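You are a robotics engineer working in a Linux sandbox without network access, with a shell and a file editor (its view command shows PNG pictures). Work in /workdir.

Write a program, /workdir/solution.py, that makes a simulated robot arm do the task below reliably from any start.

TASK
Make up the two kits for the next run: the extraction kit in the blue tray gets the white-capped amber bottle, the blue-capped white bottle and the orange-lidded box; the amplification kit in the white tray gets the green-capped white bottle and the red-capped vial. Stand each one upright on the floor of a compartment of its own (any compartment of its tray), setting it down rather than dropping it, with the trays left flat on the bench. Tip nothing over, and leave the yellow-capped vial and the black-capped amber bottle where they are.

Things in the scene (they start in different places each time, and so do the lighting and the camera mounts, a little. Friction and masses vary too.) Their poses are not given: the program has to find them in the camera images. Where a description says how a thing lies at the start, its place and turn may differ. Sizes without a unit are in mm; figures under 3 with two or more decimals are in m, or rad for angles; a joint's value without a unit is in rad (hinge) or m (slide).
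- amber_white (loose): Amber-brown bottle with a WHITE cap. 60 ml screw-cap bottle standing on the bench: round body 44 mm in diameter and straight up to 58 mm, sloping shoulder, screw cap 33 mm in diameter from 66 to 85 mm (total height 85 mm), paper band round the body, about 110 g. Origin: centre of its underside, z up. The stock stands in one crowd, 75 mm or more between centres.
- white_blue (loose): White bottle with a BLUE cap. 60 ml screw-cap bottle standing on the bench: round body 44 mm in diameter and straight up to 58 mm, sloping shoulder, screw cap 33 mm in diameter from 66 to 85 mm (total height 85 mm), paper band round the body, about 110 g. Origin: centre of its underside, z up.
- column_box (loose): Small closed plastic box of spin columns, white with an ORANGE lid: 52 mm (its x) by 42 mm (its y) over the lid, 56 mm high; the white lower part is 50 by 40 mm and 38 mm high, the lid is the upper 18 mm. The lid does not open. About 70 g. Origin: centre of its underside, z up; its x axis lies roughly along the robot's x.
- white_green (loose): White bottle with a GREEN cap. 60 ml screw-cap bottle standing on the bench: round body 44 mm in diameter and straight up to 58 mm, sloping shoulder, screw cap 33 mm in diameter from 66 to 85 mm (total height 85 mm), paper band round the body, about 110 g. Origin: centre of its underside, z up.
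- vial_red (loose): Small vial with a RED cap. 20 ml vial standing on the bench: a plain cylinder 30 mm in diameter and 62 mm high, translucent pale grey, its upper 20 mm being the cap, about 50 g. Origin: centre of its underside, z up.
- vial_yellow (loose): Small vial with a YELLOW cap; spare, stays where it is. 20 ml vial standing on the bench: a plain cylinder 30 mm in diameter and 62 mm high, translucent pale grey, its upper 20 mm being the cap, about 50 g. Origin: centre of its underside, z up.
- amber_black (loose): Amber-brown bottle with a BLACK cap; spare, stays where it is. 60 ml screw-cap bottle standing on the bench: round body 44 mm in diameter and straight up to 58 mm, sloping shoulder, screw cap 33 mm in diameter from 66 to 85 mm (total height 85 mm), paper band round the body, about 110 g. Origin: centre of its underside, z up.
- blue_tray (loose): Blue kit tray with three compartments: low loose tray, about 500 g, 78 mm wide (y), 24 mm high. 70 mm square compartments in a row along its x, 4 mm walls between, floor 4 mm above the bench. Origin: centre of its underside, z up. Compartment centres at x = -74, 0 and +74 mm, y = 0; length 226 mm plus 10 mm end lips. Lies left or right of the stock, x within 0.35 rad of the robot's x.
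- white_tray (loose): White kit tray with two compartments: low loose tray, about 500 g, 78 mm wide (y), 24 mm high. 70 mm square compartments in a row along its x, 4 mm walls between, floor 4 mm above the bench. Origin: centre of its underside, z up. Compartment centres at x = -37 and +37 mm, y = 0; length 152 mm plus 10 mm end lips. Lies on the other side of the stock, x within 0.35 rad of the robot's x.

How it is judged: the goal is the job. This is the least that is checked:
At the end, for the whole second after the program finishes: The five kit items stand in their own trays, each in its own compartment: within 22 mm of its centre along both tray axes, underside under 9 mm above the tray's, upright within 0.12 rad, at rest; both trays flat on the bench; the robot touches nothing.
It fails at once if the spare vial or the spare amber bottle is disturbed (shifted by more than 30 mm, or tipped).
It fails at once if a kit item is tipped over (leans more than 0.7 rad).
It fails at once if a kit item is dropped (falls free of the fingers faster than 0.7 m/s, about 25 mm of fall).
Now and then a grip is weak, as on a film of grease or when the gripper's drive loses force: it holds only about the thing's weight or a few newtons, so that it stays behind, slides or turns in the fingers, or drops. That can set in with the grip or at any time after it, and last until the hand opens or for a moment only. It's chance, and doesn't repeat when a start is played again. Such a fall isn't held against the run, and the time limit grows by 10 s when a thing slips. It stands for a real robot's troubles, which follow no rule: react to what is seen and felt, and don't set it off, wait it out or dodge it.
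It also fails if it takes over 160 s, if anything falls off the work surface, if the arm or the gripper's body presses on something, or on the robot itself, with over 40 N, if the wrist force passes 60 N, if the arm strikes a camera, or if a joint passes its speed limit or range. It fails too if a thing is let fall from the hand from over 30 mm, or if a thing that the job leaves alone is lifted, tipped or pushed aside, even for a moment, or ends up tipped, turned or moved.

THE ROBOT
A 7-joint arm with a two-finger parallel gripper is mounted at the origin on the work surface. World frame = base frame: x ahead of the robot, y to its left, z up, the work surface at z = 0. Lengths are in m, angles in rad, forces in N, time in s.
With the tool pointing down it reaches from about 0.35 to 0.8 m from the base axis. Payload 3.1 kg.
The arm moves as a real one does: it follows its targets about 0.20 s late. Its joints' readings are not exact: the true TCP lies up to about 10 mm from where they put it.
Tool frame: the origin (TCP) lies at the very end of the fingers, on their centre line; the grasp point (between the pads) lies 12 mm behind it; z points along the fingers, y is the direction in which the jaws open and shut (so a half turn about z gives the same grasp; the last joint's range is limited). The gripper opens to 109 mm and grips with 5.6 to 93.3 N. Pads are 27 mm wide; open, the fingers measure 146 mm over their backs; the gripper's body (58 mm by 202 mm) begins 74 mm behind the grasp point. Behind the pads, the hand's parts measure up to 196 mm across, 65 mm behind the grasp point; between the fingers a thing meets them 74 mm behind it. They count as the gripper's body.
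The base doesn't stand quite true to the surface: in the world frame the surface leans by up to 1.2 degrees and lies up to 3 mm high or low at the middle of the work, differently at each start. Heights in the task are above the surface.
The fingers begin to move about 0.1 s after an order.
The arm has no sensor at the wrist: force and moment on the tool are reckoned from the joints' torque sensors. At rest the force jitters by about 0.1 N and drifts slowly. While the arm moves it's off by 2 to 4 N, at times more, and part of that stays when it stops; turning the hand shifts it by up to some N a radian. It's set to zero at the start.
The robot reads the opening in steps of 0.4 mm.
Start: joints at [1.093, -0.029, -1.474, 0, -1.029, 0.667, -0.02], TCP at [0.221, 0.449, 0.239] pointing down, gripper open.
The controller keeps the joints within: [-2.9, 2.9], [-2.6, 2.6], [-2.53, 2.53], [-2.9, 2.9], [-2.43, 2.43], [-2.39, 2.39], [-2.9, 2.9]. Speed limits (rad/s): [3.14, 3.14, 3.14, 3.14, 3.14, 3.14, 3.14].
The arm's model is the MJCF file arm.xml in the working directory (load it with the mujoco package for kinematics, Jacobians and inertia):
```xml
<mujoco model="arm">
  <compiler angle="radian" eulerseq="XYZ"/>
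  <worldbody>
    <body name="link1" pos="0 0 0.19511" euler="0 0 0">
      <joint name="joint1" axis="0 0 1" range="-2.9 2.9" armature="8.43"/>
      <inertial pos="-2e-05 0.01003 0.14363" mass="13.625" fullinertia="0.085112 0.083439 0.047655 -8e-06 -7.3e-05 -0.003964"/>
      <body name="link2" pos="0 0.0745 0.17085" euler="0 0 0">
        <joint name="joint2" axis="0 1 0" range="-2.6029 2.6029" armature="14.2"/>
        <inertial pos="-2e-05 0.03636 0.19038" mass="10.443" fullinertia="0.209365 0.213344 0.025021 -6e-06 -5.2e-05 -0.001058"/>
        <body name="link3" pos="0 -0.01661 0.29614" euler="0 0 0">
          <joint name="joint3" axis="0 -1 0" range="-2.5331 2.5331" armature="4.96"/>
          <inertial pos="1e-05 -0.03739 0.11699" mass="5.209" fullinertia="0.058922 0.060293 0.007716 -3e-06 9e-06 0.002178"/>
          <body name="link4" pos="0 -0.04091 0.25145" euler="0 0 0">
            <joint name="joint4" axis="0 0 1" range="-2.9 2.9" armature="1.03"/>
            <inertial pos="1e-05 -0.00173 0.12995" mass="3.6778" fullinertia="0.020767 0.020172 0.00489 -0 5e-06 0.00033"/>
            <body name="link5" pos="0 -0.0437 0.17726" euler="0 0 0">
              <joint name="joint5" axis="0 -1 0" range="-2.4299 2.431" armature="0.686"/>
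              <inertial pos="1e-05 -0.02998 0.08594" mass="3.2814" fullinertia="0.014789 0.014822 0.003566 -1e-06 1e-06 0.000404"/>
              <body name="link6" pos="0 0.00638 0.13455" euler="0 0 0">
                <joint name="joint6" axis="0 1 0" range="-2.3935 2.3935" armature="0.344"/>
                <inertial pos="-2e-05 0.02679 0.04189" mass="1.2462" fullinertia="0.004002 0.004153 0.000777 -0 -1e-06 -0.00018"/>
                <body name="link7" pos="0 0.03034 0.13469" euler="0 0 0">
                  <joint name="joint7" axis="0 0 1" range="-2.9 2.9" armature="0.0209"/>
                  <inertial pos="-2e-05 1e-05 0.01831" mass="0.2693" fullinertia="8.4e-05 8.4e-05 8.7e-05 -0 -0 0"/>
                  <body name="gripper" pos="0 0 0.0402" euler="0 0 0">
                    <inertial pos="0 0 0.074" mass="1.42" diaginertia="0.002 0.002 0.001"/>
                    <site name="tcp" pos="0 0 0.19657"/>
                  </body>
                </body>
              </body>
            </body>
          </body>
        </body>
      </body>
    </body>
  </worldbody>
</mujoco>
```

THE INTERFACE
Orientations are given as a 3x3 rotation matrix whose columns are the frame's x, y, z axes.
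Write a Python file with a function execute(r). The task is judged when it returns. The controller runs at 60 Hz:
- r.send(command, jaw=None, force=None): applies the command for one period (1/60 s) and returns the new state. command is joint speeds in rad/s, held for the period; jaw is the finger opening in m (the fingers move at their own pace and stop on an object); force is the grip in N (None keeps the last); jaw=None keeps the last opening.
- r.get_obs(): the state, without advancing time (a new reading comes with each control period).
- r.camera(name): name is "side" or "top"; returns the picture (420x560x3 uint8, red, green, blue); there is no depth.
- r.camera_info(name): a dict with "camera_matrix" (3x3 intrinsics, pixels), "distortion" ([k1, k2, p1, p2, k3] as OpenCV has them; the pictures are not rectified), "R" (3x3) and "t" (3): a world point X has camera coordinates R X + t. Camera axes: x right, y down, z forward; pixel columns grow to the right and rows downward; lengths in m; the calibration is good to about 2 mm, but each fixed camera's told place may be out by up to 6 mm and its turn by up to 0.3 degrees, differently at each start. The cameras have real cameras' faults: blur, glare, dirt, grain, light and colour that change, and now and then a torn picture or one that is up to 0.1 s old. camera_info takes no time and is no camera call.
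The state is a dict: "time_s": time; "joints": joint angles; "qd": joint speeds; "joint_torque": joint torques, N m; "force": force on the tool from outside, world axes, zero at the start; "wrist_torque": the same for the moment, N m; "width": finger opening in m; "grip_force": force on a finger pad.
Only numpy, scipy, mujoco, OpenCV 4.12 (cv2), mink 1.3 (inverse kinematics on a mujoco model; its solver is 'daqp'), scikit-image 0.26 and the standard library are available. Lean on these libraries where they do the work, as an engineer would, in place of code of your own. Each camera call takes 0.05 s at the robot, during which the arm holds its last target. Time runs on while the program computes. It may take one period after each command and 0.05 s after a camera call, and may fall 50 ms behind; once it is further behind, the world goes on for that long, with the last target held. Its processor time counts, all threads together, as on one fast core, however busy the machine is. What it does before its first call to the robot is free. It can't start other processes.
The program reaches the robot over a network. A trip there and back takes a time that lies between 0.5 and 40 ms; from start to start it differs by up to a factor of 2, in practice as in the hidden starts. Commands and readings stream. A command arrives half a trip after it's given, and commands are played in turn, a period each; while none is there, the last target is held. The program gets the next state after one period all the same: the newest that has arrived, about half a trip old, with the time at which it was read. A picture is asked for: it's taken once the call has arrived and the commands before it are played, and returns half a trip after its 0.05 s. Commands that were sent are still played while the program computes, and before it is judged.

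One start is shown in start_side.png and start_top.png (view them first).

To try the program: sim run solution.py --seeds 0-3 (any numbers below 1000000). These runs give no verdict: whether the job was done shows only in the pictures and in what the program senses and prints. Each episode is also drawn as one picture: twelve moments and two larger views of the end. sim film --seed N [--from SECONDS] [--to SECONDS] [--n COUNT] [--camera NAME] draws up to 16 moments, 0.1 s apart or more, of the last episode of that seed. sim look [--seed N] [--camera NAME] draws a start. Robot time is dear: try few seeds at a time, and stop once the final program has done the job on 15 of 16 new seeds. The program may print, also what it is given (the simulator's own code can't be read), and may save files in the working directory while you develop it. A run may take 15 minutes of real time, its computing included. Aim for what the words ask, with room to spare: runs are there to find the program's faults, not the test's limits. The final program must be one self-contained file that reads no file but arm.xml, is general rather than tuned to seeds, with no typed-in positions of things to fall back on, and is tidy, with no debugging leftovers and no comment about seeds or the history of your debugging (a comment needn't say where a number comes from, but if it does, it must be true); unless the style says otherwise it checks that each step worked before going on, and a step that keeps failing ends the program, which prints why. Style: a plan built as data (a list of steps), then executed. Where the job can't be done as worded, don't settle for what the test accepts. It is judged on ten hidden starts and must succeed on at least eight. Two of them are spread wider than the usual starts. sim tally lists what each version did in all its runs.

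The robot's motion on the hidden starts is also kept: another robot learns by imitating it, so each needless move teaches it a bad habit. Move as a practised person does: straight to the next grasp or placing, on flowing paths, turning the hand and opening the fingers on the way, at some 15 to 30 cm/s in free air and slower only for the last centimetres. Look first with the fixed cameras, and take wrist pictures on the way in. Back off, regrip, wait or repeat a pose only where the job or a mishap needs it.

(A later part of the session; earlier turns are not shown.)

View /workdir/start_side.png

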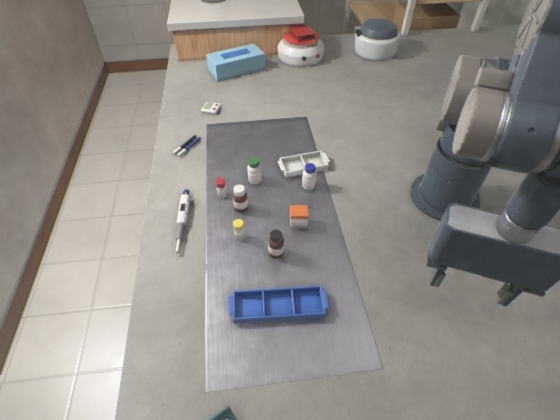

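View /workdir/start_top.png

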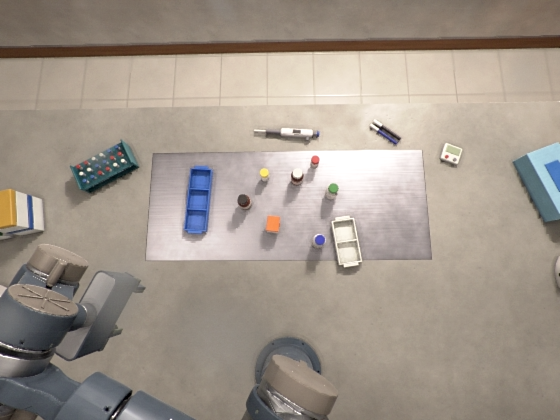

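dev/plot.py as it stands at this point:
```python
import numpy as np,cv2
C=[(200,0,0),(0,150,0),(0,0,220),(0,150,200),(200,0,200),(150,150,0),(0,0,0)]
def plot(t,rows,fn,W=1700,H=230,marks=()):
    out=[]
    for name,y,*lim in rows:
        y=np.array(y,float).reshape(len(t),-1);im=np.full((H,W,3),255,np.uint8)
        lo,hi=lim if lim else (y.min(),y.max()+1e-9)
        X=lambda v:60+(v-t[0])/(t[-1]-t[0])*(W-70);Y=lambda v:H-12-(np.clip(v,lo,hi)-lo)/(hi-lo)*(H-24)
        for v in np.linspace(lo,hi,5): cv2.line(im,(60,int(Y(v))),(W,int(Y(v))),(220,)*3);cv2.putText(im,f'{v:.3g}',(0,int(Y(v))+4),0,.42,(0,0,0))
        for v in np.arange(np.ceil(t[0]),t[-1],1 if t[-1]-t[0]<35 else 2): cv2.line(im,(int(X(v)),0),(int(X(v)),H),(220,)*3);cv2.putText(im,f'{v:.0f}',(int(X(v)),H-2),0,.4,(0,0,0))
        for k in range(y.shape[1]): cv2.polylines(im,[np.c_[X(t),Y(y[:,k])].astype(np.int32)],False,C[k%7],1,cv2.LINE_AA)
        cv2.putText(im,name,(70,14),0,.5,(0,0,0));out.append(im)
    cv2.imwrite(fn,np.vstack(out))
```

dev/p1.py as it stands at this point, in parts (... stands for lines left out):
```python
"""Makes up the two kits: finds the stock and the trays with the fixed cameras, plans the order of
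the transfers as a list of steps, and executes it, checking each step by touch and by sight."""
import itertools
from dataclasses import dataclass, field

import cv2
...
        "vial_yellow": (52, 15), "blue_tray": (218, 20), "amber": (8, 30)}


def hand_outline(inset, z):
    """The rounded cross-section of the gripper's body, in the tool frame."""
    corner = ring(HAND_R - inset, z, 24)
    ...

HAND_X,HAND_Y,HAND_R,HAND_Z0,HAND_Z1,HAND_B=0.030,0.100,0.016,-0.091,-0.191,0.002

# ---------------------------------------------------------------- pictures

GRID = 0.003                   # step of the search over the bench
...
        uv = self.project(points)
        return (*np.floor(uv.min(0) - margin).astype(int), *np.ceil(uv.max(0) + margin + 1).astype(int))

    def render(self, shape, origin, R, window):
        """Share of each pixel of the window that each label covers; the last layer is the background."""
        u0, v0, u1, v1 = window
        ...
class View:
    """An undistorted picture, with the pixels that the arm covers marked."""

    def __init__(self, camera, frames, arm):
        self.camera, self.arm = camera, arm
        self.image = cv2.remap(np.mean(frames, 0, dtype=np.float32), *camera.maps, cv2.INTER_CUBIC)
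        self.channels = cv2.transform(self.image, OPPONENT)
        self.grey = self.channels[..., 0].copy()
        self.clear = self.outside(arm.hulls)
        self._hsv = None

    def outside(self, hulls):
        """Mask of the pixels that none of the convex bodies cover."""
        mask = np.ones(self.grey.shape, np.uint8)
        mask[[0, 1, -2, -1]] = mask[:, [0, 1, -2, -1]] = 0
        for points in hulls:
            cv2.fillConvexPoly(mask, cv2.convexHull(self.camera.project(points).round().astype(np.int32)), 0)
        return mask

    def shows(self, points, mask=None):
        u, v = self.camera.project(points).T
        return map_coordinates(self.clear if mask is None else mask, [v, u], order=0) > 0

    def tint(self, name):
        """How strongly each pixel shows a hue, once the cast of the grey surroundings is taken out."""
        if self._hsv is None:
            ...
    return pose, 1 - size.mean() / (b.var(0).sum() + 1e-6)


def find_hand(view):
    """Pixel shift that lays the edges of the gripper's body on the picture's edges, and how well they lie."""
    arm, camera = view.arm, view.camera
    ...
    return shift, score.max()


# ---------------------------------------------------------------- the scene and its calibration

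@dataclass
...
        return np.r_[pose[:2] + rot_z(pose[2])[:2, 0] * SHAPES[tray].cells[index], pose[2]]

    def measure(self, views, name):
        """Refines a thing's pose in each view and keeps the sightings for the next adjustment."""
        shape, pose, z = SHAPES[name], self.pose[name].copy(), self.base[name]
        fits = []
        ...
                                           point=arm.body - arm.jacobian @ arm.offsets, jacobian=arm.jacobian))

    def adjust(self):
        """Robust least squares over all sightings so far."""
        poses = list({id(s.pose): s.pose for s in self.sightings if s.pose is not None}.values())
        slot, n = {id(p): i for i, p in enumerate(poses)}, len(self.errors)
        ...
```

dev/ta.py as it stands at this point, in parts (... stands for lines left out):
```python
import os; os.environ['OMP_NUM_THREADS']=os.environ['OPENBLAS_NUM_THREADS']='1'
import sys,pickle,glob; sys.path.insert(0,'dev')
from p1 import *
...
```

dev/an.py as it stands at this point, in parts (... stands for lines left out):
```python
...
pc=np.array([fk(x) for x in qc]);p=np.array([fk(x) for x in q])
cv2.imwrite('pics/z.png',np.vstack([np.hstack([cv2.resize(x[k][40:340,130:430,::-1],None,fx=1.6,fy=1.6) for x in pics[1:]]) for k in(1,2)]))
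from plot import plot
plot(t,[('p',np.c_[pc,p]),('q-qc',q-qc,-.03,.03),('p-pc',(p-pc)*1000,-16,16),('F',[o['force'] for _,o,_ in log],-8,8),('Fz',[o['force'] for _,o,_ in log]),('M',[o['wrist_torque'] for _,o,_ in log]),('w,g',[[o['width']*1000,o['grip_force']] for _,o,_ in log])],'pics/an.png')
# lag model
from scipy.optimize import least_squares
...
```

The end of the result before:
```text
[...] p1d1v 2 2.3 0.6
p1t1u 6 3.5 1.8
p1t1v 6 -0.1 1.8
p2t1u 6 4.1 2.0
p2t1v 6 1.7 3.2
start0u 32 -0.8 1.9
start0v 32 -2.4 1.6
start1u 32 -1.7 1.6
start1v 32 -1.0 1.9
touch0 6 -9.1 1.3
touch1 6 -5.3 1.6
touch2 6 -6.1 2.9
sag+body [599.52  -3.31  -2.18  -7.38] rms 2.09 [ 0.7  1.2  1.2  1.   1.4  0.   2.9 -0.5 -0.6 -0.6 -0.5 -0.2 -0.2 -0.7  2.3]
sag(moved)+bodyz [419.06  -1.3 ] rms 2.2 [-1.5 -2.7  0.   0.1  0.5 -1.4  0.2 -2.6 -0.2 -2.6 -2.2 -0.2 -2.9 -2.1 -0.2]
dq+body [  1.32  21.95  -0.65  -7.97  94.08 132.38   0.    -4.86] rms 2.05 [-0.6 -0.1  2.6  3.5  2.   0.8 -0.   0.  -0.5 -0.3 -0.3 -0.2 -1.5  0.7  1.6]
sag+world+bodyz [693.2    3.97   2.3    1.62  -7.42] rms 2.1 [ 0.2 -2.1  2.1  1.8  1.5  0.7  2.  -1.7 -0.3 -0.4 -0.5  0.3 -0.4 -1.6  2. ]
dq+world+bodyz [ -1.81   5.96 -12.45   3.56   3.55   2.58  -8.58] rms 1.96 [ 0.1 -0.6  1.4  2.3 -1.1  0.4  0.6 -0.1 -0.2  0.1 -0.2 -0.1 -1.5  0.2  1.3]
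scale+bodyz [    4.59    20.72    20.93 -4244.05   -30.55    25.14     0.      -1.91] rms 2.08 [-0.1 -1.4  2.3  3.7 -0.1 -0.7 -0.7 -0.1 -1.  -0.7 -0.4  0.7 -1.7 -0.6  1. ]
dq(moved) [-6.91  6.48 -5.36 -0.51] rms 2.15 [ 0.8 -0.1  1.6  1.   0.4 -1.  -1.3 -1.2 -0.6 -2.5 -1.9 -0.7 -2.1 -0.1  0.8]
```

```bash
cd /workdir; python - <<'E'
import re
s=open('dev/p1.py').read()
def cut(a,b):
    global s
    i=s.index(a);j=s.index(b,i) if b else len(s); s=s[:i]+s[j:]
cut('def hand_outline','# ---------------------------------------------------------------- pictures')
cut('def find_hand','# ---------------------------------------------------------------- the scene and')
cut('# ---------------------------------------------------------------- the scene and',None)
s=s.replace('''    def __init__(self, camera, frames, arm):
        self.camera, self.arm = camera, arm
''','''    def __init__(self, camera, frames, arm_hulls):
        self.camera = camera
''').replace("self.clear = self.outside(arm.hulls)","self.clear = camera.outside(arm_hulls)")
cut('    def outside(self, hulls):','    def tint(')
s=s.replace('''    def render(self, shape''','''    def outside(self, hulls):
        """Mask of the pixels that none of the convex bodies cover."""
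        mask = np.ones(self.maps[0].shape, np.uint8)
        mask[[0, -1]] = mask[:, [0, -1]] = 0
        for points in hulls:
            cv2.fillConvexPoly(mask, cv2.convexHull(self.project(points).round().astype(np.int32)), 0)
        return mask

    def sees(self, points, mask):
        """Whether the points show in the open part of a mask."""
        return map_coordinates(mask, self.project(points).T[::-1], output=float, order=0).mean() > 0.9

    def render(self, shape''')
s=s.replace("import itertools\n","import functools\nimport itertools\nfrom collections import Counter, deque\n")
open('dev/a.py','w').write(s)
E
cat > dev/b.py <<'E'
# ---------------------------------------------------------------- the scene

@dataclass
class Sighting:
    """Where one camera saw the point at some height over a pose."""
    camera: Camera
    pixel: np.ndarray
    sigma: float
    pose: np.ndarray
    height: float


class Scene:
    """Poses (x, y, yaw) of all things, fitted together with the bench plane and the cameras' errors."""

    # Expected size of the bench's height and slope, and of each camera's turn and shift.
    PRIOR = np.r_[0.002, 0.010, 0.010, np.tile([0.002] * 3 + [0.0025] * 3, 2)]
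    SEEN = 0.45   # correlation from which a thing counts as seen

    def __init__(self, cameras):
        self.cameras, self.bench = cameras, Bench()
        self.errors = np.zeros(len(self.PRIOR))
        self.pose, self.sightings = {}, []

    def cell(self, tray, index):
        pose = self.pose[tray]
        return np.r_[pose[:2] + rot_z(pose[2])[:2, 0] * SHAPES[tray].cells[index], pose[2]]

    def cell_at(self, xy):
        """The (tray, index) of the compartment that a place lies in, or None."""
        for tray in KITS:
            for index in range(len(SHAPES[tray].cells)):
                if np.abs(local(self.cell(tray, index), xy[:2])).max() < 0.022:
                    return tray, index
        return None

    def base(self, name, pose=None):
        """Height of a thing's underside above the bench."""
        pose = self.pose[name] if pose is None else pose
        return FLOOR if name not in KITS and self.cell_at(pose) else 0.0

    def packed(self, item):
        return (self.cell_at(self.pose[item]) or (None,))[0] == TRAY_OF[item]

    def hull(self, name):
        pose = self.pose[name]
        return SHAPES[name].corners @ self.bench.frame(pose[2]).T + self.bench.at(pose, self.base(name))

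    def neighbours(self, item):
        return [(SHAPES[n], p) for n, p in self.pose.items() if n != item and n not in KITS]

    def measure(self, views, name):
        """Refines a thing's pose in each view and keeps the sightings for the next adjustment."""
        shape, pose, z = SHAPES[name], self.pose[name].copy(), self.base(name)
        fits = []
        for view in views:
            camera = view.camera
            depth = {n: np.linalg.norm(p[:2] - camera.centre[:2]) for n, p in self.pose.items()}
            before = [self.hull(n) for n in self.pose
                      if n != name and n not in KITS and (name in KITS or depth[n] < depth[name])]
            start = match([view], name, pose, self.bench, z, 0.006)[1]
            fit, quality = refine(view, shape, start, self.bench, z, view.clear & camera.outside(before))
            if quality > 0.3:
                height = z + 0.8 * shape.height
                pixel = camera.project(self.bench.at(fit, height))
                self.sightings.append(Sighting(camera, pixel, 0.2 / quality ** 2, pose, height))
                fits.append((fit, quality ** 4))
        if fits:
            pose[:] = np.average([fit for fit, _ in fits], 0, [weight for _, weight in fits])
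            self.pose[name] = pose

    def adjust(self):
        """Robust least squares over all sightings so far."""
        poses = list({id(s.pose): s.pose for s in self.sightings}.values())
        slot, n = {id(p): i for i, p in enumerate(poses)}, len(self.errors)
        tables = [np.reshape([(slot[id(s.pose)], s.height, s.sigma, *s.pixel)
                              for s in self.sightings if s.camera is camera], (-1, 5)) for camera in self.cameras]

        def residuals(v):
            self.errors, self.bench.height, self.bench.slope = v[:n], v[0], v[1:3]
            out = [v[:n] / self.PRIOR]
            for camera, error, table in zip(self.cameras, v[3:n].reshape(-1, 6), tables):
                camera.correct(error)
                xy, heights = v[n:].reshape(-1, 2)[table[:, 0].astype(int)], table[:, 1]
                points = np.column_stack([xy - heights[:, None] * v[1:3], self.bench.level(xy) + heights])
                out.append(((camera.project(points) - table[:, 3:]) / table[:, 2:3]).ravel())
            return np.concatenate(out)

        start = np.r_[self.errors, np.ravel([p[:2] for p in poses])]
        v = least_squares(residuals, start, loss="soft_l1", f_scale=2.0, x_scale=0.003, ftol=1e-3, max_nfev=12).x
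        residuals(v)
        for pose, xy in zip(poses, v[n:].reshape(-1, 2)):
            pose[:2] = xy

    def candidates(self, views, name, patch, count, taken):
        """The likeliest places for an item, away from the things named in taken."""
        score = cap_score(views, name, patch, self.bench)
        for other in taken:
            score[SHAPES[other].distance(self.pose[other], patch.xy) < 0.010] = 0
        for _ in range(count):
            xy = patch.best(score)[0]
            score[np.linalg.norm(patch.xy - xy, axis=-1) < 0.045] = 0
            yield np.r_[xy, 0.0]

    def match_item(self, views, name, pose, reach=0.015):
        turns = (0.0,) if SHAPES[name].round else np.arange(-6, 6) * np.pi / 12
        return match(views, name, pose, self.bench, self.base(name, pose), reach, turns)

    def match_tray(self, views, name):
        return match(views, name, self.pose[name], self.bench, turns=np.linspace(-0.08, 0.08, 5))

    def survey(self, views):
        """Finds everything at the start; returns the names of the things that were not seen well."""
        scores = {}
        blue = self.pose["blue_tray"] = find_tray(views, "blue_tray", (-0.5, 0.5), self.bench)
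        beyond = sorted([blue[1] - 0.22 * np.sign(blue[1]), -0.5 * np.sign(blue[1])])
        white = self.pose["white_tray"] = find_tray(views, "white_tray", beyond, self.bench)
        stock = Patch(np.array([WORK[0], (blue[1] + white[1]) / 2]), (0.3, abs(blue[1] - white[1]) / 2 + 0.06))

        # The coloured caps come first: they line the cameras up for the things that are harder to see.
        coloured = ("column_box", "white_green", "white_blue", "vial_yellow", "vial_red")
        for name in coloured:
            rough = next(self.candidates(views, name, stock, 1, self.pose))
            scores[name], self.pose[name] = self.match_item(views, name, rough)
        for name in coloured:
            self.measure(views, name)
        self.adjust()

        ambers = ("amber_white", "amber_black")
        spots = [{name: self.match_item(views, name, rough) for name in ambers}
                 for rough in self.candidates(views, ambers[0], stock, 5, self.pose)]
        pair = max(itertools.permutations(spots, 2), key=lambda two: sum(s[n][0] for s, n in zip(two, ambers)))
        for spot, name in zip(pair, ambers):
            scores[name], self.pose[name] = spot[name]
        for name in KITS:
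            scores[name], self.pose[name] = self.match_tray(views, name)
        for name in (*ambers, *KITS):
            self.measure(views, name)
        self.adjust()
        return [name for name, score in scores.items() if score < (0.25 if name in KITS else self.SEEN)]

    def showing(self, views, name):
        return [view for view in views if view.camera.sees(self.hull(name), view.clear)]

    def confirm(self, views, name):
        """Whether an item is seen standing where it is believed to be; if so its pose is brought up to date."""
        found = [self.match_item([view], name, self.pose[name], 0.02) for view in self.showing(views, name)]
        score, pose = max(found, key=lambda f: f[0], default=(0.0, None))
        if score > self.SEEN:
            self.pose[name] = pose
        return score > self.SEEN

    def search(self, views, name):
        """Looks over the whole bench for a standing item."""
        others = [n for n in self.pose if n != name and n not in KITS]
        score, pose = max((self.match_item(views, name, rough)
                           for rough in self.candidates(views, name, Patch(WORK, (0.3, 0.52)), 6, others)),
                          key=lambda f: f[0])
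        if score > self.SEEN:
            self.pose[name] = pose
        return score > self.SEEN

    def free_spot(self, item, near):
        """The place on the open bench, with room for an item and the fingers, that is nearest to a given one."""
        patch = Patch(WORK, (0.15, 0.4))
        room = np.min([SHAPES[n].distance(p, patch.xy) for n, p in self.pose.items() if n != item], 0)
        lack = (SHAPES[item].radius + 0.025 - room).clip(0)
        return patch.best(-np.linalg.norm(patch.xy - near, axis=-1) - 20 * lack)[0]


# ---------------------------------------------------------------- the arm

MODEL = mujoco.MjModel.from_xml_path("arm.xml")
DT = 1 / 60
START = np.array([1.093, -0.029, -1.474, 0.0, -1.029, 0.667, -0.02])   # the controller's first target
COMPLIANCE = np.array([0.9, 0.9, 1.5, 3.1, 4.4, 4.4, 4.4]) * 1e-4     # rad per N m of sag that the readings miss
DOWN = np.diag([1.0, -1.0, -1.0])
BALL = np.array([p / np.linalg.norm(p) for p in itertools.product((-1, 0, 1), repeat=3) if any(p)])


class Arm:
    """Streams tool poses to the robot and keeps its latest state."""

    def __init__(self, robot):
        self.robot, self.state = robot, robot.get_obs()
        self.data = mujoco.MjData(MODEL)
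        self.command = START.copy()
        self.target = mink.Configuration(MODEL, START - self.sag(START))
        self.tool = mink.FrameTask("tcp", "site", 1.0, 0.5)
        self.posture = mink.PostureTask(MODEL, 0.003 * np.array([0, 1, 1, 3, 1, 1, 0]), gain=0.1)
        self.posture.set_target(START)
        self.limits = [mink.ConfigurationLimit(MODEL, min_distance_from_limits=0.05),
                       mink.VelocityLimit(MODEL, {MODEL.joint(i).name: 2.4 for i in range(7)})]
        self.jaw, self.force = self.state["width"], GRIP_FORCE
        self.lift = deque([0.0], maxlen=24)   # recent upward force on the tool

    def sag(self, joints):
        self.data.qpos[:] = joints
        mujoco.mj_forward(MODEL, self.data)
        return COMPLIANCE * self.data.qfrc_bias

    def frame(self, joints):
        self.data.qpos[:] = joints
        mujoco.mj_kinematics(MODEL, self.data)
        site = self.data.site("tcp")
        return site.xpos.copy(), site.xmat.reshape(3, 3).copy()

    @property
    def joints(self):
        return self.state["joints"] - self.sag(self.state["joints"])

    @property
    def tcp(self):
        return self.frame(self.joints)[0]

    @property
    def goal(self):
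        """Position and orientation that the tool was last sent to."""
        return self.frame(self.target.q)

    def hulls(self, joints):
        """Convex bodies that cover the arm, to tell what it hides from a camera."""
        tcp, R = self.frame(joints)
        hand = [np.vstack([rect(-x, x, -y, y, z0), rect(-x, x, -y, y, z1)]) @ R.T + tcp
                for x, y, z0, z1 in ((0.018, 0.075, 0, -0.08), (0.033, 0.105, -0.08, -0.2), (0.04, 0.04, -0.2, -0.33))]
        links, across = self.data.xpos[2:7], self.data.xmat[6].reshape(3, 3)[:, 1]
        rods = [*zip(links, links[1:]), (links[-1] - 0.07 * across, links[-1] + 0.08 * across)]
        return hand + [np.vstack([a + 0.08 * BALL, b + 0.08 * BALL]) for a, b in rods]

    def solve(self, configuration, position, R, dt):
        self.tool.set_target(mink.SE3.from_rotation_and_translation(mink.SO3.from_matrix(R), position))
        speed = mink.solve_ik(configuration, [self.tool, self.posture], dt, "daqp", 1e-6, limits=self.limits)
        configuration.integrate_inplace(speed, dt)

    def foresee(self, poses):
        """Yields the joints at each of a row of tool poses, without moving."""
        configuration = mink.Configuration(MODEL, self.target.q)
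        for position, R in poses:
            for _ in range(3):
                self.solve(configuration, position, R, 0.2)
            yield configuration.q

    def send(self, position=None, R=None):
        """One control period towards a tool pose, or standing still."""
        if position is not None:
            self.solve(self.target, position, R, DT)
        command = self.target.q + self.sag(self.target.q)
        self.state = self.robot.send((command - self.command) / DT, jaw=self.jaw, force=self.force)
        self.command = command
        self.lift.append(self.state["force"][2])

    def wait(self, until, limit):
        for _ in range(round(limit / DT)):
            if until():
                return True
            self.send()
        return until()

    def settle(self, within):
        goal = self.goal[0]
        return self.wait(lambda: np.linalg.norm(self.tcp - goal) < within, 1.0)

    def touching(self):
        """Whether the upward force has just jumped."""
        return self.lift[-1] - np.median(self.lift) > TOUCH_FORCE

    def follow(self, poses, stop=lambda: False):
        """Plays a trajectory; returns False if the stop condition broke it off."""
        for position, R in poses:
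            self.send(position, R)
            if stop():
                return False
        return True

    def halt(self, periods):
        """Takes the target back to where the lagging arm is."""
        (p0, R0), (p1, R1) = self.goal, self.frame(self.joints)
        turn = Rotation.from_matrix(R1 @ R0.T).as_rotvec()
        for s in np.arange(1, periods + 1) / periods:
            self.send(p0 + s * (p1 - p0), Rotation.from_rotvec(s * turn).as_matrix() @ R0)


# ---------------------------------------------------------------- grips and paths

GRIP_FORCE = 20.0
TOUCH_FORCE = 4.5
GRIP_HEIGHT = 0.032    # of the fingertips over an item's underside; keeps them above the trays' walls
JAW_GAP = 0.011        # between each open finger and the item
FINGER = (0.015, 0.019)   # half a finger's width, and its thickness
SPEED, ACCELERATION, TURN_SPEED = 0.28, 0.9, 1.5
TOUCH_SPEED = 0.02


@dataclass
class Grip:
    yaw: float
    width: float       # of the item between the pads
    room: float        # between the open fingers and the nearest other item

    @property
    def opening(self):
        """Narrower in a tight place, so that the fingers have as much room outside as inside."""
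        return self.width + 2 * np.clip((JAW_GAP + self.room) / 2, 0.005, JAW_GAP)

    @property
    def risk(self):
        """The tightness of the grip, as a length of path that is worth going to avoid it."""
        return 4000 * max(0.0, 0.016 - self.room) ** 2


def footprint(opening):
    """Points over the fingers and the space between them, in the tool's plane."""
    reach = opening / 2 + FINGER[1]
    return np.mgrid[-FINGER[0]:FINGER[0]:3j, -reach:reach:7j].reshape(2, -1).T


def spread(points, xy, yaws):
    """Tool-plane points laid out on the bench for each place and yaw."""
    c, s = np.cos(yaws)[:, None], np.sin(yaws)[:, None]
    x, y = points.T
    return np.stack([c * x - s * y, s * x + c * y], -1) + np.reshape(xy, (-1, 1, 2))


def grips(shape, pose, neighbours, width=None):
    """The ways to have the fingers on an item at a pose; width is given once the item is held."""
    if shape.round:
        yaws = np.arange(36) * np.pi / 36
        widths = np.full(36, 2 * shape.radius)
    else:
        yaws = pose[2] + np.array([0, np.pi / 2])
        widths = np.full(2, width) if width else 2 * np.array(shape.half[::-1])
    rooms = np.full(len(yaws), np.inf)
    for size in set(widths):
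        points = spread(footprint(size + 2 * JAW_GAP), pose[:2], yaws[widths == size])
        for other, at in neighbours:
            rooms[widths == size] = np.minimum(rooms[widths == size], other.distance(at, points).min(1))
    return [Grip(*values) for values in zip(yaws, widths, rooms)]


def yaw_of(R):
    """The tool's yaw, counted so that it runs without a jump over the range that the arm uses."""
    return np.arctan2(-R[1, 0], -R[0, 0]) + np.pi


def best_grip(options, xy, yaw_now):
    """The roomiest grip that needs little turning, with its yaw well inside the last joint's range."""
    neutral = np.pi + np.arctan2(xy[1], xy[0])
    turned_ways = [Grip(yaw, g.width, g.room) for g in options for yaw in g.yaw + np.pi * np.arange(-1, 4)
                   if abs(yaw - neutral) < 2.2 and abs(yaw - np.pi) < 2.6]
    return min(turned_ways, key=lambda g: g.risk + 0.03 * abs(g.yaw - yaw_now))


def arch(scene, start, end, yaws, opening, item=None, hang=None, rise=0.0):
    """The lowest path from start to end that leaves and arrives vertically and clears everything.
    If item is in the hand, hang is how far it reaches below the fingertips. Returns rows of x, y, z, yaw."""
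    t = np.linspace(0, 1, 81)
    along = t ** 3 * (10 - 15 * t + 6 * t * t)
    xy = start[:2] + along[:, None] * (end - start)[:2]
    yaw = yaws[0] + along * (yaws[1] - yaws[0])
    length = np.linalg.norm((end - start)[:2]) + 0.05 * abs(yaws[1] - yaws[0])
    if length < 0.006:
        return np.linspace(np.r_[start, yaws[0]], np.r_[end, yaws[1]], 40)

    fingers = spread(footprint(opening), xy, yaw)
    ceiling = np.full(len(t), start[2] + rise) * (along * length < 0.01)
    for name, pose in scene.pose.items():
        if name == item:
            continue
        shape = SHAPES[name]
        top = scene.bench.level(pose[:2]) + scene.base(name) + shape.height + 0.012
        ceiling = np.maximum(ceiling, top * (shape.distance(pose, fingers).min(1) < 0.014))
        if item:
            ceiling = np.maximum(ceiling, (top + hang) * (shape.distance(pose, xy) < SHAPES[item].radius + 0.014))
    ceiling[np.minimum(along, 1 - along) * length < 0.003] = 0

    # A quintic Bezier curve between two vertical pieces, whose lengths are chosen as short as will do.
    bulge = np.clip(0.2 * length, 0.015, 0.035) * (1 - t ** 5 - (1 - t) ** 5)
    lifts = np.arange(0, 0.25, 0.005)
    a, b = start[2] + lifts[:, None, None], end[2] + lifts[None, :, None]
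    heights = a + (b - a) * along + bulge
    cost = (a + b + 0.5 * np.abs(a - b))[..., 0] + 100 * (ceiling - heights).clip(0).max(-1)
    z = heights[np.unravel_index(np.argmin(cost), cost.shape)]
    return np.vstack([np.r_[start, yaws[0]], np.c_[xy, z, yaw], np.r_[end, yaws[1]]])


def trajectory(path, bench, limits=()):
    """Tool poses, one for each period, along rows of x, y, z, yaw. Each limit is a distance from the
    path's end and the speed allowed within it."""
    scale = np.array([1, 1, 1, SPEED / TURN_SPEED])
    knots = np.r_[0, np.cumsum(np.linalg.norm(np.diff(path, axis=0) * scale, axis=1) + 1e-9)]
    s = np.linspace(0, knots[-1], max(8, int(knots[-1] / 0.001)))
    step = s[1]
    points = np.column_stack([np.interp(s, knots, column) for column in path.T])
    tangent = np.gradient(gaussian_filter1d(points[:, :3], 3, axis=0, mode="nearest"), step, axis=0)
    bend = np.linalg.norm(np.gradient(tangent, step, axis=0), axis=1)
    speed = np.minimum(SPEED, np.sqrt(1.3 * ACCELERATION / (bend + 1e-6)))
    for distance, most in limits:
        speed = np.where(s > s[-1] - distance, np.minimum(speed, most), speed)
    speed[[0, -1]] = 0
    gain = 2 * ACCELERATION * s
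    squared = np.minimum.accumulate(speed ** 2 - gain) + gain
    squared = np.minimum.accumulate((squared + gain)[::-1])[::-1] - gain
    speed = np.sqrt(squared.clip(0))
    times = np.r_[0, np.cumsum(2 * step / (speed[1:] + speed[:-1]))]
    ticks = np.arange(DT, times[-1] + DT, DT)
    rows = np.column_stack([np.interp(ticks, times, column) for column in points.T])
    return [(row[:3], bench.frame(row[3]) @ DOWN) for row in rows]


# ---------------------------------------------------------------- the plan

@dataclass(frozen=True)
class Step:
    action: str          # "pick", "place" or "inspect"
    item: str = None
    cell: tuple = None   # (tray, index of the compartment)


def make_plan(scene, hand):
    """The steps that remain: the order and the compartments that give short paths and roomy grips."""
    todo = frozenset(item for item in TRAY_OF if not scene.packed(item))
    fixed = [n for n in scene.pose if n not in KITS and n not in todo]
    cells = {(tray, i): scene.cell(tray, i) for tray in KITS for i in range(len(SHAPES[tray].cells))}
    taken = {scene.cell_at(scene.pose[n]) for n in fixed}

    def pose(item, cell):
        return cells[cell] if cell else scene.pose[item]

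    @functools.cache
    def apart(a, b):
        return np.linalg.norm(pose(*a)[:2] - pose(*b)[:2])

    @functools.cache
    def risk(site, near):
        return min(g.risk for g in grips(SHAPES[site[0]], pose(*site), [(SHAPES[o[0]], pose(*o)) for o in near]))

    @functools.cache
    def in_the_way(source, site, other):
        a, b, p = (pose(*s)[:2] for s in (source, site, other))
        nearest = a + (b - a) * np.clip((p - a) @ (b - a) / ((b - a) @ (b - a) + 1e-9), 0, 1)
        return np.linalg.norm(p - nearest) < SHAPES[source[0]].radius + SHAPES[other[0]].radius + 0.014

    @functools.cache
    def rest(last, placed):
        """Least cost and order of the transfers still to make; a site is (item, cell or None)."""
        left = todo - {item for item, _ in placed}
        standing = [(n, None) for n in (*fixed, *left)] + list(placed)
        busy = taken | {cell for _, cell in placed} | {scene.cell_at(scene.pose[n]) for n in left}
        options = []
        for item in sorted(left):
            source = (item, None)
            others = [o for o in standing if o != source]
            reach = apart(last, source) if last else np.linalg.norm(hand - pose(*source)[:2])
            for cell in cells:
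                if cell[0] != TRAY_OF[item] or cell in busy:
                    continue
                site = (item, cell)
                cost = reach + apart(source, site) + 0.12 * any(in_the_way(source, site, o) for o in others)
                cost += sum(risk(s, frozenset(o for o in others if apart(s, o) < 0.11)) for s in (source, site))
                later, order = rest(site, placed | {site})
                options.append((cost + later, (site, *order)))
        return min(options, default=(np.inf if left else 0.0, ()))

    cost, order = rest(None, frozenset())
    if np.isinf(cost):
        raise Failure("there is no free compartment for an item")
    steps = [step for item, cell in order for step in (Step("pick", item), Step("place", item, cell))]
    return steps + [Step("inspect")]


# ---------------------------------------------------------------- doing the steps

class Mishap(Exception):
    """A step went wrong, and the hand is empty again; lost tells that things must be looked for."""

    def __init__(self, item, what, lost=True):
        super().__init__(f"{item}: {what}")
        self.item, self.lost = item, lost


class Job:
    ATTEMPTS = 4   # for one item

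    def __init__(self, robot):
        self.robot, self.arm = robot, Arm(robot)
        self.scene = Scene([Camera(robot.camera_info(name)) for name in CAMERAS])
        self.grip = None    # on the item in the hand

    def run(self):
        self.survey()
        plan, mishaps = make_plan(self.scene, self.arm.tcp[:2]), Counter()
        while plan:
            step = plan.pop(0)
            try:
                getattr(self, step.action)(step)
            except Mishap as mishap:
                print(f"{step.action} went wrong, {mishap}")
                mishaps[mishap.item] += 1
                if mishaps[mishap.item] >= self.ATTEMPTS:
                    raise Failure(f"{step.action} keeps failing, {mishap}") from None
                if mishap.lost:
                    self.look_for(mishap.item)
                plan = make_plan(self.scene, self.arm.tcp[:2])

    # Looking

    def look(self, frames):
        hulls = self.arm.hulls(self.arm.joints)
        return [View(camera, [self.robot.camera(name) for _ in range(frames)], hulls)
                for name, camera in zip(CAMERAS, self.scene.cameras)]

    def survey(self):
        for frames in (2, 4, 8):
            self.scene = Scene([Camera(self.robot.camera_info(name)) for name in CAMERAS])
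            unseen = self.scene.survey(self.look(frames))
            if not unseen:
                return
        raise Failure(f"cannot find {', '.join(unseen)} in the pictures")

    def stand_aside(self, enough=None):
        """Moves the hand up and off to the side, but only until enough(camera masks) is true."""
        arm, bench = self.arm, self.scene.bench
        start, R = arm.goal
        aside = np.array([0.22, np.copysign(0.45, start[1]), 0.22])
        yaw = yaw_of(R)
        yaws = np.linspace(yaw, np.clip(yaw, *np.pi + np.arctan2(aside[1], aside[0]) + np.array([-2.2, 2.2])), 7)
        stops = np.linspace(np.r_[start[:2], 0.16], aside, 7)
        for stop, end_yaw, joints in zip(stops, yaws, arm.foresee(zip(stops, (bench.frame(y) @ DOWN for y in yaws)))):
            if enough and enough([camera.outside(arm.hulls(joints)) for camera in self.scene.cameras]):
                break
        arm.follow(trajectory(arch(self.scene, start, stop, (yaw, end_yaw), arm.jaw), bench))
        arm.settle(0.01)

    def look_for(self, item):
        """Finds a lost item again, and whatever it may have pushed."""
        scene = self.scene
        self.stand_aside()
        views = self.look(3)
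        for name in (item, *(n for n in scene.pose if n != item)):
            if name in KITS:
                if scene.showing(views, name):
                    scene.measure(scene.showing(views, name), name)
                continue
            found = scene.confirm(views, name) or (name != item and not scene.showing(views, name))
            if not found and not scene.search(views, name) and name in TRAY_OF:
                raise Failure(f"{name} is not seen standing anywhere")
            scene.measure(scene.showing(views, name), name)

    def inspect(self, _):
        scene = self.scene
        hulls = [scene.hull(item) for item in TRAY_OF]
        self.stand_aside(lambda masks: all(any(c.sees(h, m) for c, m in zip(scene.cameras, masks)) for h in hulls))
        views = self.look(1)
        for item in TRAY_OF:
            if not (scene.confirm(views, item) and scene.packed(item)):
                raise Mishap(item, "it is not seen standing in its compartment")

    # Handling

    def open_hand(self, opening):
        arm = self.arm
        arm.jaw = opening
        arm.send()
        if not arm.wait(lambda: arm.state["width"] > opening - 0.008, 1.5):
            raise Failure("the gripper does not open")

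    def pick(self, step):
        arm, scene, item = self.arm, self.scene, step.item
        shape, pose = SHAPES[item], scene.pose[item]
        start, R = arm.goal
        grip = best_grip(grips(shape, pose, scene.neighbours(item)), pose, yaw_of(R))
        end = scene.bench.at(pose, scene.base(item) + GRIP_HEIGHT)
        path = arch(scene, start, end, (yaw_of(R), grip.yaw), max(grip.opening, min(arm.jaw, 0.075)))
        poses = trajectory(path, scene.bench, [(shape.height - GRIP_HEIGHT + 0.005, 0.15)])
        turn = len(poses) // 3
        arm.follow(poses[:turn])
        arm.jaw = grip.opening
        if not arm.follow(poses[turn:], lambda: arm.lift[-1] - np.median(arm.lift) > 2 * TOUCH_FORCE):
            arm.halt(4)
            raise Mishap(item, "the fingers met something on the way down")
        arm.settle(0.006)

        arm.jaw, widths = 0.0, deque(maxlen=5)

        def closed():
            widths.append(arm.state["width"])
            return len(widths) == 5 and np.ptp(widths) < 0.0005 and widths[-1] < grip.opening - 0.004

        arm.wait(closed, 1.5)
        if abs(arm.state["width"] - grip.width) > 0.004:
            self.open_hand(grip.opening)
            raise Mishap(item, f"the fingers closed to {widths[-1] * 1000:.0f} mm")
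        if not arm.wait(lambda: arm.state["grip_force"] > 0.5 * GRIP_FORCE, 0.2):
            self.open_hand(grip.opening)
            raise Mishap(item, "the grip is weak", lost=False)
        self.grip = Grip(grip.yaw, arm.state["width"], grip.room)

    def lower(self, item, pose, base, hang, slack, rise=0.0):
        """Carries the item to a pose and lowers it until it touches; it is taken to hang between
        hang + slack and hang below the fingertips. Returns the grip there and how much earlier than
        expected it touched, or None for the latter if it slipped on the way."""
        arm, scene, width = self.arm, self.scene, self.arm.state["width"]
        start, R = arm.goal
        grip = best_grip(grips(SHAPES[item], pose, scene.neighbours(item), width), pose, yaw_of(R))
        down = scene.bench.at(pose, base + hang)
        slow, beyond = slack + 0.005, 0.006
        path = arch(scene, start, down + slow * UP, (yaw_of(R), grip.yaw), width, item, hang + slack, rise)
        path = np.vstack([path, np.r_[down - beyond * UP, grip.yaw]])
        poses = trajectory(path, scene.bench, [(beyond + slack + RIM, 0.08), (beyond + slow, TOUCH_SPEED)])

        def slipping():
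            return abs(arm.state["width"] - width) > 0.003

        def landed():
            return arm.touching() and np.linalg.norm((arm.tcp - down)[:2]) < 0.008

        if arm.follow(poses, lambda: slipping() or landed()):
            arm.wait(landed, 0.2)
        early = None if slipping() else arm.tcp[2] - down[2]
        arm.halt(12 if slipping() else 2)
        return grip, early

    def place(self, step):
        scene, item = self.scene, step.item
        pose = scene.cell(*step.cell)
        grip, early = self.lower(item, pose, FLOOR, GRIP_HEIGHT, 0.0, rise=0.035)
        if early is None or early > 0.012:
            self.put_aside(item, "it slipped in the fingers" if early is None else "it touched down too high")
        self.open_hand(grip.opening)
        scene.pose[item] = pose

    def put_aside(self, item, reason):
        """Gets an item that is no longer held properly out of the hand, standing on the open bench."""
        arm, scene = self.arm, self.scene
        arm.wait(lambda: False, 0.15)
        if arm.state["width"] > 0.02:
            pose = np.r_[scene.free_spot(item, arm.goal[0][:2]), yaw_of(arm.goal[1])]
            grip, early = self.lower(item, pose, 0.0, GRIP_HEIGHT, SHAPES[item].height - GRIP_HEIGHT)
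            scene.pose[item] = pose
        self.open_hand(2 * (SHAPES[item].radius + JAW_GAP))
        raise Mishap(item, reason)


def execute(r):
    try:
        Job(r).run()
    except Failure as failure:
        print(f"Stopped: {failure}")
    else:
        print("Both kits are made up.")
E
cat > dev/dbg.py <<'E'

# ---- development logging
import pickle as _pk, time as _tm
_execute=execute
class _Rec:
    def __init__(s,r): s.r=r;s.log=[];s.pics=[];s.ev=[]
    def send(s,c,jaw=None,force=None):
        o=s.r.send(c,jaw=jaw,force=force);s.log.append((np.array(c),jaw,o));return o
    def get_obs(s): return s.r.get_obs()
    def camera(s,n):
        im=s.r.camera(n);s.pics.append((n,s.r.get_obs(),im));return im
    def camera_info(s,n): return s.r.camera_info(n)
def _wrap(cls,name,show):
    f=getattr(cls,name)
    def g(self,*a,**k):
        out=f(self,*a,**k);show(self,a,out);return out
    setattr(cls,name,g)
_R=[None]
def _t(): return round(_R[0].get_obs()['time_s'],1)
_wrap(Job,'pick',lambda s,a,o:print(_t(),'pick',a[0].item,f"w={s.grip.width*1e3:.1f} room={s.grip.room*1e3:.0f} F={s.arm.state['grip_force']:.1f} yaw={s.grip.yaw:.2f}",end=' | '))
_wrap(Job,'lower',lambda s,a,o:print(_t(),'lower',a[1][:2].round(3),f'room={o[0].room*1e3:.0f} yaw={o[0].yaw:.2f} early',None if o[1] is None else round(o[1]*1e3,1)))
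_c=Scene.confirm
def _conf(s,views,name):
    sc=[round(float(s.match_item([v],name,s.pose[name],.02)[0]),2) for v in s.showing(views,name)]
    p0=s.pose[name].copy();ok=_c(s,views,name);print('  seen',name,sc,((s.pose[name]-p0)*[1e3,1e3,1]).round(1),end=';');return ok
Scene.confirm=_conf
def execute(r):
    R=_R[0]=_Rec(r)
    try: _execute(R)
    finally:
        n=int(r.camera_info('top')['t'][0]*1e7)%100000
        print('id',n,'t',_t())
        _pk.dump(dict(log=R.log,pics=R.pics,info={c:r.camera_info(c) for c in CAMERAS}),open(f'/workdir/data/run_{n}.pkl','wb'))
E
cat > dev/mk.sh <<'E'
cd /workdir; cat solution.py dev/dbg.py > dev/run.py
E
cat dev/a.py dev/b.py > solution.py; sh dev/mk.sh
cat > dev/fake.py <<'E'
# kinematic stand-in for the robot, fed with recorded start pictures: catches code errors and path faults offline
import os; os.environ['OMP_NUM_THREADS']=os.environ['OPENBLAS_NUM_THREADS']='1'
import sys,pickle,time; sys.path.insert(0,'.')
import solution as S; from solution import *
class Fake:
    def __init__(s,d): s.d=d;s.c=START.copy();s.a=START.copy();s.q=START.copy();s.t=0;s.w=.109;s.h=deque([START.copy()]*4,maxlen=4);s.k=0;s.job=None;s.tr=[];s.last=time.process_time();s.slow=[]
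    def get_obs(s): return dict(time_s=s.t,joints=s.q.copy(),width=s.w,grip_force=20.,force=np.array([0,0,s.__dict__.get('f',0.)]))
    def camera_info(s,n): return s.d['info'][n]
    def camera(s,n): s.k+=1;s.t+=.05;return s.d[n][s.k%4]
    def send(s,v,jaw=None,force=None):
        dt=time.process_time()-s.last
        if dt>.03:s.slow.append(round(dt,2))
        s.c=s.c+v/60;s.h.append(s.c);s.a+=(s.h[0]-s.a)*.21;s.q+=(s.a-s.q)*.21;s.t+=1/60
        J=s.job;stop=J.__dict__.get('ew',0)
        s.w+=np.clip(max(jaw,stop)-s.w,-.003,.003)
        p,R=J.arm.frame(s.q-J.arm.sag(s.q));s.f=max(0,(J.scene.bench.level(p[:2])+.036-p[2])*1e4) if jaw==0 and J.scene.cell_at(p) else 0
        s.tr.append(np.r_[s.t,p,yaw_of(R),np.abs(v).max(),s.q,np.linalg.norm(p-J.arm.goal[0])]);s.last=time.process_time()
        return s.get_obs()
bg=S.best_grip
if __name__=='__main__':
  for seed in map(int,sys.argv[1:]):
    F=Fake(pickle.load(open(f'data/s{seed}.pkl','rb')));J=F.job=Job(F);rooms=[]
    def b(*a):
        g=bg(*a);J.ew=g.width;rooms.append(round(min(g.room,.099)*1e3));return g
    S.best_grip=b;Scene.confirm=lambda *a:True
    J.run();tr=np.array(F.tr)
    print(seed,'T',round(F.t,1),'vmax',tr[:,5].max().round(2),'rooms',rooms,'slow',F.slow,'zmax',tr[100:,3].max().round(3),'q7',np.abs(tr[:,12]).max().round(1))
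  sys.path.insert(0,'dev');from plot import plot
  plot(tr[:,0],[('xy',tr[:,1:3]),('z',tr[:,3]),('v',np.linalg.norm(np.gradient(tr[:,1:4],axis=0),axis=1)*60),('yaw',tr[:,4]),('q',tr[:,6:13])],'pics/an.png')
E
python dev/fake.py $(seq 0 23)
```

View /workdir/pics/an.png

```text
0 T 25.6 vmax 2.08 rooms [60, 99, 91, 99, 16, 17, 83, 35, 42, 17] slow [2.06] zmax 0.151 q7 2.2
1 T 25.7 vmax 1.03 rooms [50, 99, 73, 37, 45, 99, 15, 34, 48, 36] slow [1.68] zmax 0.185 q7 1.3
2 T 27.2 vmax 1.65 rooms [41, 99, 54, 16, 77, 99, 44, 16, 99, 37] slow [1.67] zmax 0.151 q7 1.6
3 T 24.9 vmax 1.06 rooms [15, 99, 26, 99, 97, 70, 44, 16, 73, 15] slow [1.7] zmax 0.151 q7 1.9
4 T 27.7 vmax 1.36 rooms [37, 99, 33, 37, 99, 99, 44, 37, 99, 44] slow [1.57] zmax 0.151 q7 1.5
5 T 28.9 vmax 2.15 rooms [89, 99, 17, 99, 17, 17, 33, 24, 19, 23] slow [1.8] zmax 0.16 q7 1.9
6 T 26.3 vmax 0.87 rooms [45, 54, 66, 19, 58, 99, 18, 99, 99, 32] slow [1.51] zmax 0.152 q7 1.1
7 T 28.8 vmax 1.91 rooms [57, 99, 60, 17, 66, 99, 85, 37, 24, 37] slow [1.52] zmax 0.151 q7 2.0
8 T 26.6 vmax 0.92 rooms [28, 71, 33, 78, 16, 21, 68, 70, 99, 16] slow [1.39] zmax 0.199 q7 2.1
9 T 26.4 vmax 1.54 rooms [23, 75, 47, 37, 99, 99, 99, 28, 23, 43] slow [1.92] zmax 0.162 q7 1.6
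10 T 28.6 vmax 1.3 rooms [64, 99, 78, 99, 17, 18, 18, 36, 99, 36] slow [1.48] zmax 0.181 q7 2.1
11 T 26.9 vmax 1.32 rooms [99, 99, 20, 37, 91, 99, 45, 44, 73, 37] slow [1.5] zmax 0.167 q7 1.7
12 T 29.4 vmax 0.66 rooms [45, 99, 80, 99, 60, 70, 99, 16, 59, 18] slow [1.58] zmax 0.167 q7 1.9
13 T 27.2 vmax 1.34 rooms [29, 99, 85, 18, 99, 95, 97, 37, 26, 25] slow [1.61] zmax 0.182 q7 1.6
14 T 24.8 vmax 1.12 rooms [55, 99, 27, 41, 42, 37, 85, 37, 66, 35] slow [1.94] zmax 0.183 q7 1.7
15 T 28.5 vmax 1.54 rooms [17, 99, 99, 99, 42, 16, 19, 23, 99, 37] slow [1.78] zmax 0.15 q7 1.7
16 T 24.1 vmax 1.03 rooms [27, 99, 33, 99, 70, 18, 56, 37, 73, 33] slow [1.78] zmax 0.17 q7 1.7
17 T 24.1 vmax 1.59 rooms [66, 53, 30, 99, 84, 16, 21, 16, 63, 25] slow [1.5] zmax 0.194 q7 2.2
18 T 27.9 vmax 1.46 rooms [19, 59, 31, 90, 88, 37, 18, 25, 99, 37] slow [1.6] zmax 0.168 q7 1.6
19 T 24.8 vmax 1.33 rooms [52, 99, 99, 19, 45, 99, 30, 33, 99, 37] slow [1.92] zmax 0.151 q7 1.5
20 T 25.5 vmax 1.42 rooms [17, 99, 56, 37, 46, 60, 24, 37, 96, 32] slow [1.57] zmax 0.19 q7 1.5
21 T 23.5 vmax 1.03 rooms [56, 99, 20, 17, 76, 37, 51, 84, 18, 44] slow [1.51] zmax 0.151 q7 1.2
22 T 23.7 vmax 1.25 rooms [86, 99, 18, 19, 37, 99, 84, 17, 87, 37] slow [1.58] zmax 0.152 q7 1.4
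23 T 27.5 vmax 0.9 rooms [24, 99, 57, 37, 31, 33, 99, 99, 69, 43] slow [1.51] zmax 0.168 q7 2.0
```

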